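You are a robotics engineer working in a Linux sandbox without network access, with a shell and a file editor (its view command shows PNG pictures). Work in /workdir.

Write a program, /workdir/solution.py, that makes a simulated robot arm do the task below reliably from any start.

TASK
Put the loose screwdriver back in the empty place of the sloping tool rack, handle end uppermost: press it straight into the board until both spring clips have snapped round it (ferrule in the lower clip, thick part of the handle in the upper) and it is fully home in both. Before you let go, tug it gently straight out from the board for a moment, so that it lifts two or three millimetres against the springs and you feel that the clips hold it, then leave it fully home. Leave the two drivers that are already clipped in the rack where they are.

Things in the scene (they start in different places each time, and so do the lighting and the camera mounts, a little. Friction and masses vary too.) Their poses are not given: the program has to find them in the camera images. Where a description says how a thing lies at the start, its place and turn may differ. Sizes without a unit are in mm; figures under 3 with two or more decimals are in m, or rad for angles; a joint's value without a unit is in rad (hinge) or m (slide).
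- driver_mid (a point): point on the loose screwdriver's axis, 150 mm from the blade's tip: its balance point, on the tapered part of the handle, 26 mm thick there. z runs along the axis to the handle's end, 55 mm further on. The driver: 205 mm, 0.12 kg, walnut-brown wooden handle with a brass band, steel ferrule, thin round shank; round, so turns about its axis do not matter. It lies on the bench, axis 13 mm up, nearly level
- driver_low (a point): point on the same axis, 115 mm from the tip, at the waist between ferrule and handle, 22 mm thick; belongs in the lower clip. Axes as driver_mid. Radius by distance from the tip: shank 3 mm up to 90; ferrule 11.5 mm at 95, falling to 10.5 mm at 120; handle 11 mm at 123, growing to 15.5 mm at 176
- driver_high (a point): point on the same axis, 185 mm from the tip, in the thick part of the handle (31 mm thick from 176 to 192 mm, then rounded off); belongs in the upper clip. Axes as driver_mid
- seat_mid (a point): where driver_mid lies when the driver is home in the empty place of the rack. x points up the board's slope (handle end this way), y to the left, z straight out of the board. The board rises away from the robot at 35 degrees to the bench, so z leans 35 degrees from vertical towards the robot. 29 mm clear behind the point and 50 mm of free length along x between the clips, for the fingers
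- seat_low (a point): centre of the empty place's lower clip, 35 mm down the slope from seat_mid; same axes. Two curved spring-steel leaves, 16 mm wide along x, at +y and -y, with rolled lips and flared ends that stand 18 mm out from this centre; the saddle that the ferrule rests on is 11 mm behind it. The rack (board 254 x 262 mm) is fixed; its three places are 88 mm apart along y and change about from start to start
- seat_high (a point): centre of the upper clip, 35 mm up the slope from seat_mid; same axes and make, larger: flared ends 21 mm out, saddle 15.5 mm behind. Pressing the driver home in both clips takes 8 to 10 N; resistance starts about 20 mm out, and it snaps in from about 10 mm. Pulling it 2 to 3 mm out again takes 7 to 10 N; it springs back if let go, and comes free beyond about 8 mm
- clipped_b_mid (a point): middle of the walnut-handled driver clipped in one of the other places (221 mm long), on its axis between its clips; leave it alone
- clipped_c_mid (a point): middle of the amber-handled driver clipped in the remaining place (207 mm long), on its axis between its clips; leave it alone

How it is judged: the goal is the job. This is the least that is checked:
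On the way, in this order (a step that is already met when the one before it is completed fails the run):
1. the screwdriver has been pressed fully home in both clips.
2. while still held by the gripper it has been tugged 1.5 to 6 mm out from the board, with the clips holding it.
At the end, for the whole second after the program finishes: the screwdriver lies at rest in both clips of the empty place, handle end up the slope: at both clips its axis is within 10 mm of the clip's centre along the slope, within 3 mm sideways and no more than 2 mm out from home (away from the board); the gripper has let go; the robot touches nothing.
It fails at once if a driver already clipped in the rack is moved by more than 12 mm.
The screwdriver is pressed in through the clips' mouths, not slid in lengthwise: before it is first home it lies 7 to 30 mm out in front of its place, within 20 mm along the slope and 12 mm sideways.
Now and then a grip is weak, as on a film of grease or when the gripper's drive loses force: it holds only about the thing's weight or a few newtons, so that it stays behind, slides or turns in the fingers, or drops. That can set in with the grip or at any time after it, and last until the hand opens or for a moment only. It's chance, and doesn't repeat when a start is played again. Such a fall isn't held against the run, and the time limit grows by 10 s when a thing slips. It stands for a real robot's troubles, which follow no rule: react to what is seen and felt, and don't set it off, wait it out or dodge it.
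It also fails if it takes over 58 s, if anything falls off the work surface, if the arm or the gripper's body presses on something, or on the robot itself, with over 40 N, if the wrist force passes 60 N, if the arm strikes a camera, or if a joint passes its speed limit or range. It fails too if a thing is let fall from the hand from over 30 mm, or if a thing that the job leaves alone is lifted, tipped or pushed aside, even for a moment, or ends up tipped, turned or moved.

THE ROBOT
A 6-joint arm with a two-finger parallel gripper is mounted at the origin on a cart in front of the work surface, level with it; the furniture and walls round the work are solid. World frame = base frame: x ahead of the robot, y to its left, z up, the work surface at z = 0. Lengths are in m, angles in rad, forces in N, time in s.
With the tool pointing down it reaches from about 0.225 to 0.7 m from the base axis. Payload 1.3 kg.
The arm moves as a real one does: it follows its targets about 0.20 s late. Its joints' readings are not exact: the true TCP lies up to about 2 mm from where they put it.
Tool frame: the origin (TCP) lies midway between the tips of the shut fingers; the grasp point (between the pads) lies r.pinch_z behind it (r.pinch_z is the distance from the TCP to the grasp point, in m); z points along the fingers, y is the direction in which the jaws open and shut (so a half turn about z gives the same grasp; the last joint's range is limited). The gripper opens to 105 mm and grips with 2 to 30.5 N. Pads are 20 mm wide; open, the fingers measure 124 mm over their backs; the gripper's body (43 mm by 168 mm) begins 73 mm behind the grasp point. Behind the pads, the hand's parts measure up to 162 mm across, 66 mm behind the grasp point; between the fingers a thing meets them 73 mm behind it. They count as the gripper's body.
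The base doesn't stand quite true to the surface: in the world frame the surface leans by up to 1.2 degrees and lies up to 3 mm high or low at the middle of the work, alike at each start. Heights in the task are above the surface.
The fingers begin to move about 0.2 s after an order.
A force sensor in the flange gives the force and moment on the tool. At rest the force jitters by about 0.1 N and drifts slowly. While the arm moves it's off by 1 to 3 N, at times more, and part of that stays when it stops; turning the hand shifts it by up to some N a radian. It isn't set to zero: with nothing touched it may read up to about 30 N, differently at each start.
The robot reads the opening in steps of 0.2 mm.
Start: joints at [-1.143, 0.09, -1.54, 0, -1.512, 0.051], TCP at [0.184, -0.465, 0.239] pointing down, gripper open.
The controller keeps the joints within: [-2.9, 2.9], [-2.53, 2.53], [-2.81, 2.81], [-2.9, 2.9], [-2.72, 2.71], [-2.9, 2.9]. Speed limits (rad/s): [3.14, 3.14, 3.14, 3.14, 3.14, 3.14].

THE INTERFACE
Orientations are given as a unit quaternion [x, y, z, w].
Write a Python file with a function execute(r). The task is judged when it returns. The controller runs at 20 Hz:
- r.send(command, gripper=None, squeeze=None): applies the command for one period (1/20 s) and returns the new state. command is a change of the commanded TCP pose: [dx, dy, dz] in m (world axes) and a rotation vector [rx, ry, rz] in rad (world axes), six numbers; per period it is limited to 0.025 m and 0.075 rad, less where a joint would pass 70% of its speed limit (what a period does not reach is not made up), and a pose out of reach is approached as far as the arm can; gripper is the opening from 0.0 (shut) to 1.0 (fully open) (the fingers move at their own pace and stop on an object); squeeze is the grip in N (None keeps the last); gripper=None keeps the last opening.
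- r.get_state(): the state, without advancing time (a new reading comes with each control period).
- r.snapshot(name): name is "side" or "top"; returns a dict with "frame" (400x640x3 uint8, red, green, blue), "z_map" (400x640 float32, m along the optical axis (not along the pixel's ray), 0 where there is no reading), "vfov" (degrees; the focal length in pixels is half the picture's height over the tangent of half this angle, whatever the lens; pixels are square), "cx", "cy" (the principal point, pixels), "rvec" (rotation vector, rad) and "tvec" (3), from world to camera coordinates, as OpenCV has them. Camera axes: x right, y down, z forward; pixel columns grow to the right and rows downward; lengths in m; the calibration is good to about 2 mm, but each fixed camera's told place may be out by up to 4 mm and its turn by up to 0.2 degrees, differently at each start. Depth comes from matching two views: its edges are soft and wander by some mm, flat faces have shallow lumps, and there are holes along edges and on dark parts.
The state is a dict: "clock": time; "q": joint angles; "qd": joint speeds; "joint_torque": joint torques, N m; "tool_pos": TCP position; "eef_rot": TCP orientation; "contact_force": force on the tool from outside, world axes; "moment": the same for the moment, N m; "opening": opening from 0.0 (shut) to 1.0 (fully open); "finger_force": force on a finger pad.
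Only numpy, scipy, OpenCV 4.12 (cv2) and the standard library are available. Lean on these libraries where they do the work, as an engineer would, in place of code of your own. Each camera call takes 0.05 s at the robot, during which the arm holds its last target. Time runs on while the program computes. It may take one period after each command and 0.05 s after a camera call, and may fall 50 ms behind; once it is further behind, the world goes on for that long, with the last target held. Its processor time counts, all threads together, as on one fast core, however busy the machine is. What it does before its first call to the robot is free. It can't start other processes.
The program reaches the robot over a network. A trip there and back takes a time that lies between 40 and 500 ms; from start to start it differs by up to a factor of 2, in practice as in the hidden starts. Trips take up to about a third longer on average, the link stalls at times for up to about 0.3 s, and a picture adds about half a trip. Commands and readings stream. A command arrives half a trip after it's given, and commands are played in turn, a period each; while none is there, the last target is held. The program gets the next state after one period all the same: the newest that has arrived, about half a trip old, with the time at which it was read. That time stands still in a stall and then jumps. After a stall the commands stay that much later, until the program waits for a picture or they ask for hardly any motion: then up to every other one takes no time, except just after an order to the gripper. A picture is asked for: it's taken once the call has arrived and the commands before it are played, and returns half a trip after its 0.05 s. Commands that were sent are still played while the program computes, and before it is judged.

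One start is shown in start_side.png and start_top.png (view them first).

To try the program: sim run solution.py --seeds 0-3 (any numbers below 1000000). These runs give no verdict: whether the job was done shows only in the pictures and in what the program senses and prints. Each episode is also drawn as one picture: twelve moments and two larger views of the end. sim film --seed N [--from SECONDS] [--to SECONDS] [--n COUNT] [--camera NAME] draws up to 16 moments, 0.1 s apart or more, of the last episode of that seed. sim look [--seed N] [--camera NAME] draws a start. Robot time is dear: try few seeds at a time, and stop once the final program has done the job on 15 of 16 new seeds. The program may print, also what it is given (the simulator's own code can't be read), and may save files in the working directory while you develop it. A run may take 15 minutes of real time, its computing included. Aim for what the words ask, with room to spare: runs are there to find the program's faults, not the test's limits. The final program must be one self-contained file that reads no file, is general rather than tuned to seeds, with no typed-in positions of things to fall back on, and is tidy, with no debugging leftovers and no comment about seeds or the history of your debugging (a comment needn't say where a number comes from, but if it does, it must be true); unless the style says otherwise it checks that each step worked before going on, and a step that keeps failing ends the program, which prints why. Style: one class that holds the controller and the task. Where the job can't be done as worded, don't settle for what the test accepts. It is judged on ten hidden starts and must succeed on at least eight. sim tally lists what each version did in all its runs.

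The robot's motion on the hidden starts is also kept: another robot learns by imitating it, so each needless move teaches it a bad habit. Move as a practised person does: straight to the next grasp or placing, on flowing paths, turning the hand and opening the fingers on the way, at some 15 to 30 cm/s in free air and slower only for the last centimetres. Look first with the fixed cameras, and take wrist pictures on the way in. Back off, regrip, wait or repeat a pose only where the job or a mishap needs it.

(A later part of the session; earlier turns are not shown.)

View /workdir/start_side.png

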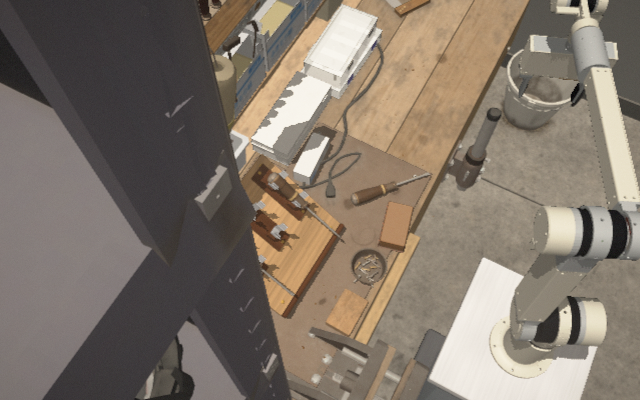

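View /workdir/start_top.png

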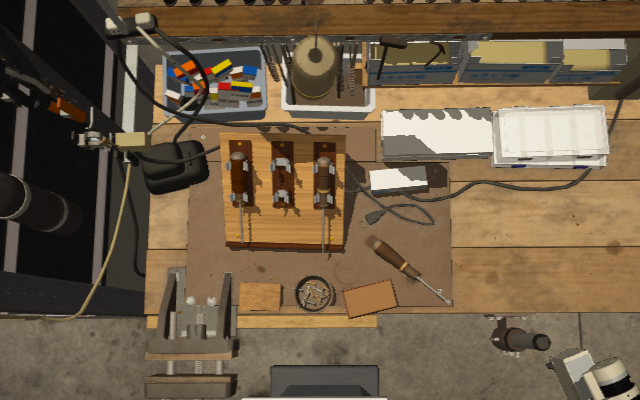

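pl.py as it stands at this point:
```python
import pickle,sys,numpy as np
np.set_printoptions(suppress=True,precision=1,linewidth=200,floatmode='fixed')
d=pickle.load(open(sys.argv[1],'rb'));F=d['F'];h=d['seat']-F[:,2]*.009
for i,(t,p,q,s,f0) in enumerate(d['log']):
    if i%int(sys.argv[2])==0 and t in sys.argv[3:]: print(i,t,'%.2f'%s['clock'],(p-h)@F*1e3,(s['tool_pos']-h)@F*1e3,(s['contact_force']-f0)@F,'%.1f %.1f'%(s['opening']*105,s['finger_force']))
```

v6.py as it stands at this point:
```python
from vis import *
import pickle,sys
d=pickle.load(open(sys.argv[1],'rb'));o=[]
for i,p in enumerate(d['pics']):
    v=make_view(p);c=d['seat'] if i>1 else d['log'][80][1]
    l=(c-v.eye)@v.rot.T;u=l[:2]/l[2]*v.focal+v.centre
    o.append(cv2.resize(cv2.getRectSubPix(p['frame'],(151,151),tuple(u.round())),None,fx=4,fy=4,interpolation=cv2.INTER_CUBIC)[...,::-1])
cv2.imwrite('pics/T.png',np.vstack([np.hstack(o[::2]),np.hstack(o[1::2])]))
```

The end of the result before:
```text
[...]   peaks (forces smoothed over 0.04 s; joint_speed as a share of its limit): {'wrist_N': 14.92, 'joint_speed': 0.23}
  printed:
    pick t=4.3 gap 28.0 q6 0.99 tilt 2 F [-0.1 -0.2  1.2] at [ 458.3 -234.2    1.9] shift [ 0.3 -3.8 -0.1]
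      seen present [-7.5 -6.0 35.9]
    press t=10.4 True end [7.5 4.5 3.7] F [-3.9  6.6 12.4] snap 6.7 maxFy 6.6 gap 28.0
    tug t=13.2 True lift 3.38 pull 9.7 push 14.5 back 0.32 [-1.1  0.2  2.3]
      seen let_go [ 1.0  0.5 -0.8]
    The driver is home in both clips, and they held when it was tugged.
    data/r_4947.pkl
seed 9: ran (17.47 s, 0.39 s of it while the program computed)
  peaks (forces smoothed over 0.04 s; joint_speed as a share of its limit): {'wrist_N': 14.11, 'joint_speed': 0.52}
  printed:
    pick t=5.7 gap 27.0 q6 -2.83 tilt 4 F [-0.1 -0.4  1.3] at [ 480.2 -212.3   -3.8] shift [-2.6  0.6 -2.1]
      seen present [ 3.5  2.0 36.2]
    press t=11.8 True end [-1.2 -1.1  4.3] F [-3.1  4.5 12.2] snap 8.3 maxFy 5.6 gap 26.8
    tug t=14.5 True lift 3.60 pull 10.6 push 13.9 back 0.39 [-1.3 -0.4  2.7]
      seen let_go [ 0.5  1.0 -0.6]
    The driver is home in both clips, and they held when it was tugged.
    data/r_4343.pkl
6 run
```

```bash
cd /workdir; python3 pl.py data/r_7073.pkl 2 press tug; echo; python3 pl.py data/r_4754.pkl 3 press tug
cat > exp.part <<'E'

_n=Dev.nudge
def nudge(s,sh,t):
    if s.tag=='tug':
        s.wait(.5);s.look('top');s.look('side');print('pose',(s.state['tool_pos']-s.seat)@s.rack_axes*1e3,s.force())
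    _n(s,sh,t)
Dev.nudge=nudge
_c=Dev.close_hand
def close(s):
    s.wait(.7);p=s.position;z=s.state['tool_pos'][2];f=s.state['contact_force'][2]
    while s.state['contact_force'][2]-f<3 and p[2]-s.position[2]<.015: s.step(s.position-UP*.0002)
    print('tip clearance %.1f'%((z-s.state['tool_pos'][2])*1e3));s.nudge(p-s.position,.3);s.wait(.3);_c(s)
Dev.close_hand=close
E
cat solution.py dev.part exp.part > exp.py; sim run exp.py --seeds 10-13 | grep -v drawn
```

```text
132 press 8.03 [-0.1 -0.0 34.5] [ 1.0 -0.6 39.1] [ 0.3 -0.4 -0.0] 27.0 29.9
134 press 8.13 [-0.3 -0.2 30.9] [ 1.0 -0.6 39.0] [ 0.3 -0.3  0.1] 27.0 29.9
136 press 8.22 [-0.4 -0.3 27.4] [ 1.1 -0.5 38.9] [ 0.3 -0.3 -0.1] 27.0 29.9
138 press 8.33 [-0.5 -0.3 23.8] [ 1.3 -0.4 37.3] [ 0.4 -0.4 -0.0] 27.0 29.9
140 press 8.43 [-0.5 -0.3 21.6] [ 1.0 -0.1 34.3] [-0.1 -0.2  0.5] 27.0 29.9
142 press 8.53 [-0.5 -0.3 19.4] [ 0.6  0.1 30.8] [ 0.5 -0.5  0.5] 27.0 29.9
144 press 8.62 [-0.5 -0.3 17.2] [ 0.4  0.4 27.6] [ 0.4 -0.1  0.2] 27.0 29.9
146 press 8.72 [-0.5 -0.3 15.0] [ 0.3  0.4 24.7] [ 0.6 -0.6  0.4] 27.0 29.9
148 press 8.82 [-0.5 -0.3 12.8] [ 0.7 -0.2 22.5] [ 0.1 -0.9  0.6] 27.0 29.9
150 press 8.93 [-0.5 -0.3 10.6] [ 1.3 -0.6 20.4] [ 0.2 -0.9  3.9] 27.0 29.9
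152 press 9.03 [-0.5 -0.3  8.4] [ 2.1 -0.6 18.9] [ 0.0 -0.3  4.8] 27.0 29.9
154 press 9.12 [-0.5 -0.3  6.3] [ 2.6 -0.6 17.1] [ 0.3 -0.9  5.8] 27.0 29.9
156 press 9.23 [-0.5 -0.3  4.7] [ 2.9 -0.7 14.8] [ 1.1 -0.8  5.8] 27.0 29.9
158 press 9.32 [-0.5 -0.3  3.8] [ 2.0 -0.6 12.2] [ 1.7 -0.1  3.7] 27.0 29.9
160 press 9.43 [-0.5 -0.3  3.1] [ 0.0 -0.9  8.9] [-0.0 -1.2  4.4] 27.0 29.9
162 press 9.53 [-0.5 -0.3  2.7] [-0.6 -0.9  6.7] [0.3 0.6 4.3] 27.0 29.9
164 press 9.62 [-0.5 -0.3  2.3] [-0.1 -0.9  5.6] [ 1.3 -1.1  1.4] 27.0 29.9
166 press 9.72 [-0.5 -0.3  1.9] [-0.7 -0.9  4.2] [ 0.4 -0.2 -0.1] 27.0 29.9
168 press 9.83 [-0.5 -0.3  1.5] [-0.7 -0.9  3.4] [ 0.6 -1.0 -0.7] 27.0 29.9
170 press 9.93 [-0.5 -0.3  1.1] [-0.9 -1.1  2.7] [ 1.3 -1.0 -2.3] 27.0 29.9
172 press 10.03 [-0.5 -0.3  0.7] [-1.3 -1.1  2.1] [ 0.5 -1.2 -3.4] 27.0 29.9
174 press 10.13 [-0.5 -0.3  0.3] [-1.3 -1.1  1.7] [ 0.2 -0.3 -3.3] 27.0 29.9
176 press 10.22 [-0.5 -0.3 -0.1] [-1.3 -1.1  1.7] [-1.6 -0.5 -0.9] 27.0 29.9
178 press 10.33 [-0.5 -0.3 -0.5] [-0.9 -1.1  1.6] [-2.0 -0.6 -0.1] 27.0 30.0
180 press 10.43 [-0.5 -0.3 -0.9] [-0.2 -1.0  1.5] [-2.0 -1.1  0.6] 27.0 30.0
182 press 10.53 [-0.5 -0.3 -1.3] [ 0.6 -1.0  1.5] [-2.0 -1.1  2.3] 27.0 30.0
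184 press 10.62 [-0.5 -0.3 -1.7] [ 1.2 -1.0  1.4] [-2.0 -1.2  3.5] 27.0 30.0
186 press 10.73 [-0.5 -0.4 -2.1] [ 2.2 -1.0  1.3] [-1.2 -1.9  4.1] 27.0 29.9
188 press 10.83 [-0.5 -0.4 -2.4] [ 2.5 -0.9  1.2] [-2.0 -1.7  8.0] 27.0 30.0
190 press 10.93 [-0.5 -0.4 -2.8] [ 2.8 -0.9  1.1] [-2.3 -1.9  9.5] 27.0 30.0
192 press 11.03 [-0.5 -0.5 -3.0] [ 3.2 -0.9  1.0] [-2.6 -2.0 10.6] 27.0 30.0
194 press 11.13 [-0.5 -0.5 -3.3] [ 3.7 -0.9  0.9] [-2.7 -1.9 11.1] 27.0 30.0
196 press 11.23 [-0.5 -0.5 -3.6] [ 4.4 -0.9  0.7] [-2.4 -1.7 11.5] 27.0 30.0
198 tug 11.33 [-0.5 -0.5 -3.1] [ 4.5 -0.9  0.7] [-3.2 -2.1 14.0] 27.0 30.0
200 tug 11.37 [-0.5 -0.5  0.2] [ 4.5 -0.9  0.7] [-3.5 -1.9 14.5] 27.0 30.0
202 tug 11.37 [-0.5 -0.5  3.4] [ 4.5 -0.9  0.7] [-3.5 -1.9 14.5] 27.0 30.0
204 tug 11.63 [-0.5 -0.5  4.0] [ 5.0 -0.9  0.6] [-3.9 -2.4 17.3] 27.0 30.0
206 tug 11.73 [-0.5 -0.6  4.4] [ 5.0 -0.9  0.6] [-4.3 -2.3 17.9] 27.0 30.0
208 tug 11.82 [-0.5 -0.6  4.7] [ 5.0 -0.9  0.6] [-4.1 -2.1 17.5] 27.0 30.0
210 tug 11.93 [-0.5 -0.7  5.1] [ 5.0 -0.9  0.6] [-3.9 -2.0 17.4] 27.0 30.0
212 tug 12.03 [-0.5 -0.7  5.2] [ 5.0 -0.9  0.9] [ 0.9 -1.4 -0.0] 27.0 29.8
214 tug 12.13 [-0.5 -0.7  5.6] [ 3.6 -1.1  1.7] [ 2.5  0.5 -4.2] 27.0 29.8
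216 tug 12.22 [-0.5 -0.7  5.9] [ 1.6 -1.4  2.6] [ 1.9  0.7 -4.9] 27.0 29.8
218 tug 12.33 [-0.5 -0.7  6.1] [-0.3 -1.5  3.3] [ 1.8  2.3 -7.7] 27.0 29.8
220 tug 12.43 [-0.5 -0.7  6.2] [-0.8 -1.6  3.8] [ 1.5  1.6 -8.7] 27.0 29.8
222 tug 12.53 [-0.5 -0.7  6.2] [-1.0 -1.7  4.3] [ 1.6  2.2 -8.5] 27.0 29.8
224 tug 12.62 [-0.5 -0.7  6.2] [-0.9 -1.7  4.6] [ 1.5  3.0 -8.9] 27.0 29.8
226 tug 12.73 [-0.5 -0.7  5.9] [-0.9 -1.7  5.0] [ 1.7  2.8 -9.8] 27.0 29.8
228 tug 12.82 [-0.5 -0.7  4.5] [-1.0 -1.7  5.1] [ 1.7  2.8 -9.6] 27.0 29.8
230 tug 12.93 [-0.5 -0.7  2.4] [-1.0 -1.7  5.2] [ 1.4  2.9 -9.2] 27.0 29.8
232 tug 13.03 [-0.5 -0.7  0.5] [-1.0 -1.7  5.2] [ 1.3  3.0 -8.5] 27.0 29.8
234 tug 13.12 [-0.5 -0.7 -0.3] [-1.0 -1.7  5.2] [ 1.3  2.6 -8.6] 27.0 29.8
236 tug 13.23 [-0.5 -0.7 -0.3] [-1.0 -1.6  5.2] [-1.4  2.5 -4.7] 27.0 29.9
238 tug 13.33 [-0.5 -0.7 -0.3] [-0.7 -1.5  3.9] [ 0.4  0.5 -1.9] 27.0 29.9
240 tug 13.43 [-0.5 -0.7 -0.3] [-0.5 -1.4  2.4] [ 0.3 -0.2 -2.3] 27.0 29.9
242 tug 13.53 [-0.5 -0.7 -0.3] [-0.3 -1.4  1.5] [-0.5 -0.3  1.1] 27.0 29.9

174 press 10.24 [-0.4  0.4 34.0] [ 1.1 -0.4 39.2] [-0.4  0.1  0.2] 25.3 29.9
177 press 10.38 [-1.7  1.7 28.0] [ 1.1 -0.5 39.0] [ 0.1 -0.3  0.5] 25.3 29.9
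180 press 10.53 [-2.5  2.4 22.0] [ 1.3 -0.3 37.7] [-0.3 -0.4  0.8] 25.3 29.9
183 press 10.69 [-2.5  2.4 18.7] [ 0.1  0.4 32.4] [-0.2 -0.7  0.3] 25.3 29.9
186 press 10.84 [-2.5  2.4 15.4] [-1.1  1.4 26.7] [ 0.1 -0.9  0.2] 25.3 29.9
189 press 10.98 [-2.5  2.4 12.1] [-1.0  2.1 22.6] [0.2 0.8 1.7] 25.3 29.9
192 press 11.13 [-2.5  2.4  8.8] [-0.4  2.7 19.5] [-0.3  1.3  5.7] 25.3 29.9
195 press 11.29 [-2.5  2.5  5.5] [ 0.8  3.4 16.8] [0.6 2.1 5.1] 25.3 29.8
198 press 11.44 [-2.5  2.5  3.0] [ 0.1  3.0 13.1] [0.0 2.5 8.1] 25.3 29.9
201 press 11.58 [-2.5  2.6  1.7] [-0.1  3.1  9.7] [0.6 3.4 4.2] 25.3 29.8
204 press 11.74 [-2.5  2.8  1.0] [-2.1  2.7  5.3] [ 1.3  4.6 -0.5] 25.3 29.8
207 press 11.89 [-2.5  3.0  0.4] [-3.3  2.7  2.5] [ 1.2  5.7 -1.0] 25.3 29.8
210 press 12.04 [-2.5  3.3 -0.2] [-3.6  2.9  0.9] [ 1.7  6.1 -4.0] 25.3 29.8
213 press 12.19 [-2.5  3.6 -0.8] [-3.6  2.9  0.4] [-1.0  5.8  2.3] 25.3 29.9
216 press 12.32 [-2.5  3.9 -1.4] [-3.5  3.0  0.3] [-2.0  6.2  5.8] 25.3 29.9
219 press 12.47 [-2.5  4.2 -1.9] [-3.0  3.3  0.2] [-2.8  5.9  8.3] 25.3 29.9
222 press 12.64 [-2.5  4.5 -2.4] [-2.4  3.5 -0.1] [-3.4  5.5 10.3] 25.3 29.9
225 tug 12.78 [-2.5  4.7 -2.2] [-1.8  3.7 -0.2] [-3.0  4.6 11.9] 25.3 29.9
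228 tug 12.93 [-2.5  4.7  1.7] [-1.2  3.8 -0.2] [-3.8  3.7 14.4] 25.3 29.9
231 tug 13.09 [-2.5  4.7  3.3] [-0.7  4.0 -0.3] [-3.8  3.1 14.4] 25.3 29.9
234 tug 13.24 [-2.5  4.9  3.9] [-0.7  3.9 -0.3] [-2.6  3.9 12.8] 25.3 29.9
237 tug 13.38 [-2.5  5.1  4.4] [-0.8  3.8  0.1] [1.4 5.6 0.8] 25.3 29.8
240 tug 13.53 [-2.5  5.3  4.9] [-1.0  3.4  0.3] [ 3.0  4.7 -3.7] 25.3 29.8
243 tug 13.69 [-2.5  5.6  5.4] [-1.3  3.2  0.5] [ 2.8  5.6 -6.1] 25.3 29.8
246 tug 13.83 [-2.5  5.9  6.0] [-1.5  3.1  0.7] [ 2.7  5.6 -7.1] 25.3 29.8
249 tug 13.98 [-2.5  6.1  6.5] [-2.0  3.2  0.9] [ 2.3  5.5 -6.0] 25.3 29.8
252 tug 14.13 [-2.5  6.4  7.0] [-2.5  3.4  1.2] [ 2.5  5.2 -7.5] 25.3 29.8
255 tug 14.29 [-2.5  6.6  7.4] [-2.8  3.5  1.5] [ 2.1  5.0 -8.6] 25.3 29.8
258 tug 14.43 [-2.5  6.9  7.7] [-3.2  3.4  1.7] [ 2.4  4.7 -8.6] 25.3 29.8
261 tug 14.59 [-2.5  7.1  8.0] [-3.5  3.5  2.0] [ 2.2  4.6 -9.4] 25.3 29.8
264 tug 14.74 [-2.5  7.4  8.3] [-3.7  3.5  2.3] [ 1.9  4.2 -9.0] 25.3 29.8
267 tug 14.89 [-2.5  7.5  8.5] [-3.9  3.6  2.5] [ 1.9  3.8 -9.1] 25.3 29.8
270 tug 15.03 [-2.5  7.5  8.5] [-4.1  3.6  2.8] [ 1.7  3.8 -8.3] 25.3 29.8
273 tug 15.19 [-2.5  7.5  8.5] [-4.2  3.6  3.0] [ 1.6  2.8 -8.3] 25.3 29.8
276 tug 15.34 [-2.5  7.5  6.0] [-4.2  3.6  3.2] [ 1.5  2.7 -7.3] 25.3 29.8
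279 tug 15.49 [-2.5  7.5  1.4] [-4.2  3.7  3.2] [ 1.2  2.9 -7.4] 25.3 29.8
282 tug 15.63 [-2.5  7.5 -1.1] [-4.2  3.7  3.2] [ 1.0  2.7 -7.0] 25.3 29.8
285 tug 15.79 [-2.5  7.5 -1.1] [-3.8  4.2  2.7] [-0.0  0.5 -3.1] 25.3 29.9
288 tug 15.94 [-2.5  7.5 -1.1] [-3.9  4.9  0.4] [ 0.1 -2.0 -0.0] 25.3 29.9
seed 10: ran (35.97 s, 0.41 s of it while the program computed)
  peaks (forces smoothed over 0.04 s; joint_speed as a share of its limit): {'wrist_N': 16.12, 'joint_speed': 0.2}
  printed:
    tip clearance 6.9
    pick t=7.6 gap 27.0 q6 0.98 tilt 2 F [-0.2 -0.2 -0.9] at [ 512.9 -202.4    1.3] shift [-0.3  1.0 -2.6]
      seen present [ 2.0 -1.0 38.1]
    press t=14.1 True end [ 2.9 -0.6  0.9] F [-3.3 -4.4 12.9] snap 7.3 maxFy 4.4 gap 27.0
    pose [ 3.9 -0.6 -8.3] [-4.0 -4.1 14.7]
    pose [-1.5 -1.9 -3.1] [ 0.2  2.4 -7.4]
    tug t=18.1 False lift 6.17 pull 8.7 push 15.0 back 4.30 [-0.1 -0.7  3.0]
      seen tug [ 0.5 -0.0 -1.6]
    The fingers slid on the clipped driver: taking a new grip.
    pose [-0.6 -2.2 -8.1] [ 0.6 -0.1  1.0]
    tip clearance 13.7
    pose [ -9.5  -2.3 -20.4] [ 0.2 -0.0 -0.2]
    press t=28.6 True end [ 2.7 -0.8  0.1] F [-3.7 -2.4 12.3] snap 0.0 maxFy 2.5 gap 27.0
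    pose [ 3.6 -0.8 -9.0] [-4.8 -2.9 14.8]
    pose [-0.9 -2.1 -5.2] [ 1.6  2.9 -8.6]
    tug t=33.0 True lift 3.61 pull 9.2 push 15.0 back 0.51 [-1.5  0.6  3.0]
      seen let_go [ 0.0 -0.5 -1.9]
    The driver is home in both clips, and they held when it was tugged.
    data/r_6124.pkl
seed 11: ran (21.08 s, 0.37 s of it while the program computed)
  peaks (forces smoothed over 0.04 s; joint_speed as a share of its limit): {'wrist_N': 13.82, 'joint_speed': 0.34}
  printed:
    tip clearance 7.8
    pick t=7.5 gap 27.2 q6 1.40 tilt 2 F [ 0.3 -0.0 -1.0] at [ 446.7 -231.8    2.2] shift [7.0 0.5 1.7]
      seen present [ 2.5  0.5 35.4]
    press t=14.1 True end [0.1 0.2 2.3] F [-4.0  4.5 12.6] snap 8.3 maxFy 6.0 gap 26.1
    pose [ 1.6  0.3 -6.9] [-3.5  3.4 13.8]
    pose [-2.3  0.6 -3.7] [ 2.4  2.1 -9.5]
    tug t=18.2 True lift 3.03 pull 9.7 push 13.9 back 0.31 [-0.6 -1.7  2.6]
      seen let_go [ 0.5  2.0 -1.4]
    The driver is home in both clips, and they held when it was tugged.
    data/r_5693.pkl
seed 12: ran (23.27 s, 0.39 s of it while the program computed)
  peaks (forces smoothed over 0.04 s; joint_speed as a share of its limit): {'wrist_N': 13.93, 'joint_speed': 0.53}
  printed:
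    tip clearance 7.0
    pick t=8.8 gap 27.2 q6 -1.92 tilt 4 F [-0.7 -0.6 -1.4] at [ 496.1 -123.4    2.9] shift [ 1.0 -0.9 -1.3]
      seen present [ 1.5 -1.0 37.7]
    press t=16.0 True end [2.9 0.5 0.6] F [-4.2 -3.0 12.8] snap 7.2 maxFy 3.0 gap 27.0
    pose [ 4.2  0.5 -8.7] [-2.9 -3.4 13.0]
    pose [-0.9 -0.7 -5.4] [ 1.7  3.3 -9.5]
    tug t=20.3 True lift 3.06 pull 9.9 push 14.3 back 0.51 [-0.5 -0.4  2.3]
      seen let_go [ 0.5 -0.0 -2.0]
    The driver is home in both clips, and they held when it was tugged.
    data/r_7511.pkl
seed 13: ran (23.21 s, 0.41 s of it while the program computed)
  peaks (forces smoothed over 0.04 s; joint_speed as a share of its limit): {'wrist_N': 15.86, 'joint_speed': 0.56}
  printed:
    tip clearance 8.9
    pick t=9.2 gap 27.0 q6 -2.11 tilt 4 F [-0.0  1.0 -1.6] at [ 521.0 -262.2    2.3] shift [0.0 0.0 0.0]
      seen present [ 7.0 -1.0 35.1]
    press t=16.2 True end [-2.7  1.4  2.6] F [-3.5 -0.9 12.2] snap 7.7 maxFy 5.4 gap 25.3
    pose [-1.8  1.5 -6.6] [-3.3 -1.5 14.5]
    pose [-5.4  0.7 -3.1] [ 1.7  3.0 -6.9]
    tug t=20.1 True lift 3.29 pull 7.6 push 15.8 back 0.88 [ 1.3 -0.5  2.2]
      seen let_go [ 2.0  0.5 -3.0]
    The driver is home in both clips, and they held when it was tugged.
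    data/r_3675.pkl
4 run
```

```bash
cd /workdir; python3 pl.py data/r_6124.pkl 2 tug | sed -n 6,36p
cat > v8.py <<'E'
import pickle
from scipy.optimize import minimize
exec(open('solution.py').read())
np.set_printoptions(suppress=True,precision=1)
def smp(v,im,X):
    l=(X-v.eye)@v.rot.T;p=l[...,:2]/l[...,2:]*v.focal+v.centre
    return np.stack([ndimage.map_coordinates(im[...,c],[p[...,1],p[...,0]],order=1) for c in range(3)])
ims=[]
for f in('6124','5693','7511','3675'):
    d=pickle.load(open(f'data/r_{f}.pkl','rb'));F=d['F'];P=[make_view(p) for t,c,p in d['pics'] if t=='tug'][-4:]
    row=[]
    for nm,xs,ys,z in(('cap',(.042,.056),.011,.012),('shank',(-.145,-.10),.005,0)):
        A=[];b=[]
        for k,sg in((0,-1),(1,1)):
            v0,v1=P[k],P[k+2];c=d['seat']+sg*d['sh']+F[:,2]*z
            X=grid(c,F,np.arange(*xs,.001),np.arange(-ys,ys,.001));i0,i1=[cv2.GaussianBlur(v.rgb,(0,0),.8) for v in(v0,v1)]
            vis=sample(v0,v0.depth,X)>((X-v0.eye)@v0.rot[2])-.02
            a=smp(v0,i0,X);r=minimize(lambda t:np.mean(((smp(v1,i1,X+F[:,:2]@t*1e-3)-a)*vis)**2),[0.,0.],method='Nelder-Mead',options=dict(initial_simplex=[[0,0],[-1,0],[0,-1]]))
            e=(v0.eye-X.mean((0,1)))@F;print(f,nm,k,'vis %.1f'%vis.mean(),'shift',r.x,'per mm lift',(-e[:2]/e[2]).round(2).tolist())
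    for v in P: row.append(np.uint8(sample(v,v.rgb,grid(d['seat'],F,np.arange(.08,-.17,-.0006),np.arange(.05,-.05,-.0006))))[...,::-1])
    ims.append(np.hstack([row[i] for i in(0,2,1,3)]))
cv2.imwrite('pics/T.png',np.vstack([np.hstack(ims[:2]),np.hstack(ims[2:])]))
top,side=[make_view(p[2]) for p in d['pics'][:2]];o,_=find_rack(top);b=find_bench(top,o);s,m,u=refine_driver(top,*find_handle(top,*b),b[1][:,2]);o2,B=find_bench(side,o);up=B[:,2]
s2,m2,_=refine_driver(side,m+up*(AXIS_HEIGHT-(m-o2)@up),u,up);print(s,s2,(m2-m)*1e3)
E
python3 v8.py
```

View /workdir/pics/T.png

```text
268 tug 15.32 [-2.0 -1.2 -1.8] [ 3.9 -0.6  0.7] [-4.0 -3.9 14.6] 27.0 30.1
270 tug 15.42 [-2.0 -1.2  2.1] [ 3.9 -0.6  0.7] [-4.0 -3.6 14.7] 27.0 30.1
272 tug 15.51 [-2.0 -1.2  4.2] [ 3.9 -0.6  0.7] [-4.0 -3.8 14.9] 27.0 30.1
274 tug 15.62 [-2.0 -1.3  4.6] [ 3.9 -0.6  0.7] [-3.3 -3.4 13.6] 27.0 30.1
276 tug 15.71 [-2.0 -1.4  4.9] [ 3.9 -0.8  1.1] [ 1.0 -1.5 -1.5] 27.0 29.9
278 tug 15.82 [-2.0 -1.4  5.3] [ 2.3 -1.5  2.1] [ 2.1  0.7 -6.5] 27.0 29.9
280 tug 15.92 [-2.0 -1.4  5.6] [ 0.1 -1.8  3.0] [ 1.5  0.9 -7.0] 26.8 29.9
282 tug 16.02 [-2.0 -1.4  5.7] [-1.0 -1.9  3.6] [ 1.7  1.7 -8.4] 27.0 29.9
284 tug 16.12 [-2.0 -1.4  5.7] [-1.3 -1.9  4.0] [ 0.8  1.6 -7.4] 26.8 29.9
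286 tug 16.22 [-2.0 -1.4  5.7] [-1.4 -1.9  4.4] [ 1.3  1.7 -7.0] 27.0 29.9
288 tug 16.31 [-2.0 -1.4  5.7] [-1.4 -1.8  4.8] [ 0.9  2.1 -8.3] 27.0 29.9
290 tug 16.42 [-2.0 -1.4  5.7] [-1.4 -1.7  5.1] [ 0.7  2.0 -7.4] 27.0 29.9
292 tug 16.52 [-2.0 -1.4  5.7] [-1.5 -1.7  5.4] [ 1.1  2.1 -7.4] 27.0 29.9
294 tug 16.62 [-2.0 -1.4  5.7] [-1.5 -1.8  5.6] [ 0.6  1.9 -7.2] 27.0 29.9
296 tug 16.72 [-2.0 -1.4  5.7] [-1.5 -1.8  5.8] [ 0.4  2.1 -7.1] 27.0 29.9
298 tug 16.82 [-2.0 -1.4  5.7] [-1.5 -1.9  5.9] [ 0.2  2.4 -7.4] 27.0 29.9
300 tug 17.52 [-2.0 -1.4  5.0] [-0.9 -1.8  7.1] [ 0.4  1.5 -4.2] 27.0 29.9
302 tug 17.63 [-2.0 -1.4  3.3] [-0.9 -1.8  7.1] [ 0.4  1.6 -3.9] 27.0 29.9
304 tug 17.73 [-2.0 -1.4  1.4] [-0.9 -1.8  7.1] [ 0.2  1.7 -3.8] 27.0 29.9
306 tug 17.82 [-2.0 -1.4  0.1] [-0.9 -1.8  7.1] [-0.0  1.6 -3.9] 27.0 29.9
308 tug 17.93 [-2.0 -1.4 -0.1] [-0.8 -1.6  7.0] [-2.3  0.7 -1.4] 27.0 30.0
310 tug 18.03 [-2.0 -1.4 -0.1] [-0.4 -1.3  6.0] [ 0.1 -0.6  1.0] 27.0 29.9
312 tug 18.44 [-2.0 -1.4 -0.1] [-1.2 -1.4  1.4] [-1.9 -0.0  4.8] 27.0 30.0
314 tug 18.53 [-2.0 -1.4 -0.1] [-1.1 -1.4  1.4] [-2.7 -0.3  6.5] 27.0 30.0
316 tug 18.63 [-2.0 -1.4 -0.1] [-1.1 -1.4  1.4] [-2.8 -0.1  6.3] 27.0 30.0
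318 tug 18.73 [-2.0 -1.4 -0.1] [-1.1 -1.4  1.4] [-3.0 -0.1  6.6] 27.0 30.0
320 tug 18.84 [-2.0 -1.4 -0.1] [-0.7 -1.7  1.2] [ 0.2 -0.2  0.8] 36.0 0.0
322 tug 18.94 [-2.0 -1.4 -0.1] [-0.5 -2.0  1.0] [ 0.5 -0.3  1.0] 43.1 0.0
324 tug 19.04 [-2.0 -1.4 -0.1] [-0.6 -2.1  0.9] [ 0.1 -0.2  0.8] 43.8 0.0
326 tug 19.14 [-2.0 -1.4 -0.1] [-0.6 -2.1  0.9] [ 0.4 -0.1  1.0] 44.1 0.0
328 tug 19.24 [-2.0 -1.4 -0.1] [-0.6 -2.2  0.9] [ 0.3 -0.2  1.4] 44.1 0.0
6124 cap 0 vis 1.0 shift [-6.9 -0.3] per mm lift [-0.39, 0.15]
6124 cap 1 vis 0.0 shift [0. 0.] per mm lift [-0.22, -0.31]
6124 shank 0 vis 1.0 shift [-4.3 -1.5] per mm lift [-0.53, 0.14]
6124 shank 1 vis 0.8 shift [-4.3 -1.2] per mm lift [-0.36, -0.31]
5693 cap 0 vis 0.9 shift [-6.4  0.8] per mm lift [-0.43, 0.07]
5693 cap 1 vis 1.0 shift [-5.1 -1.5] per mm lift [-0.23, -0.37]
5693 shank 0 vis 0.0 shift [0. 0.] per mm lift [-0.57, 0.07]
5693 shank 1 vis 1.0 shift [-1.8  1. ] per mm lift [-0.37, -0.36]
7511 cap 0 vis 1.0 shift [-6.9 -0.2] per mm lift [-0.41, 0.22]
7511 cap 1 vis 0.0 shift [0. 0.] per mm lift [-0.27, -0.23]
7511 shank 0 vis 0.9 shift [-5.5 -0.9] per mm lift [-0.55, 0.21]
7511 shank 1 vis 1.0 shift [-6.2 -1.4] per mm lift [-0.41, -0.22]
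3675 cap 0 vis 1.0 shift [-6.8  0.9] per mm lift [-0.41, 0.2]
3675 cap 1 vis 0.0 shift [0. 0.] per mm lift [-0.27, -0.26]
3675 shank 0 vis 0.6 shift [-0.5 -1.8] per mm lift [-0.55, 0.19]
3675 shank 1 vis 0.9 shift [-2.4  0.7] per mm lift [-0.42, -0.26]
0.9244210124015808 0.44877150654792786 [-0.5  0.7  0.7]
```

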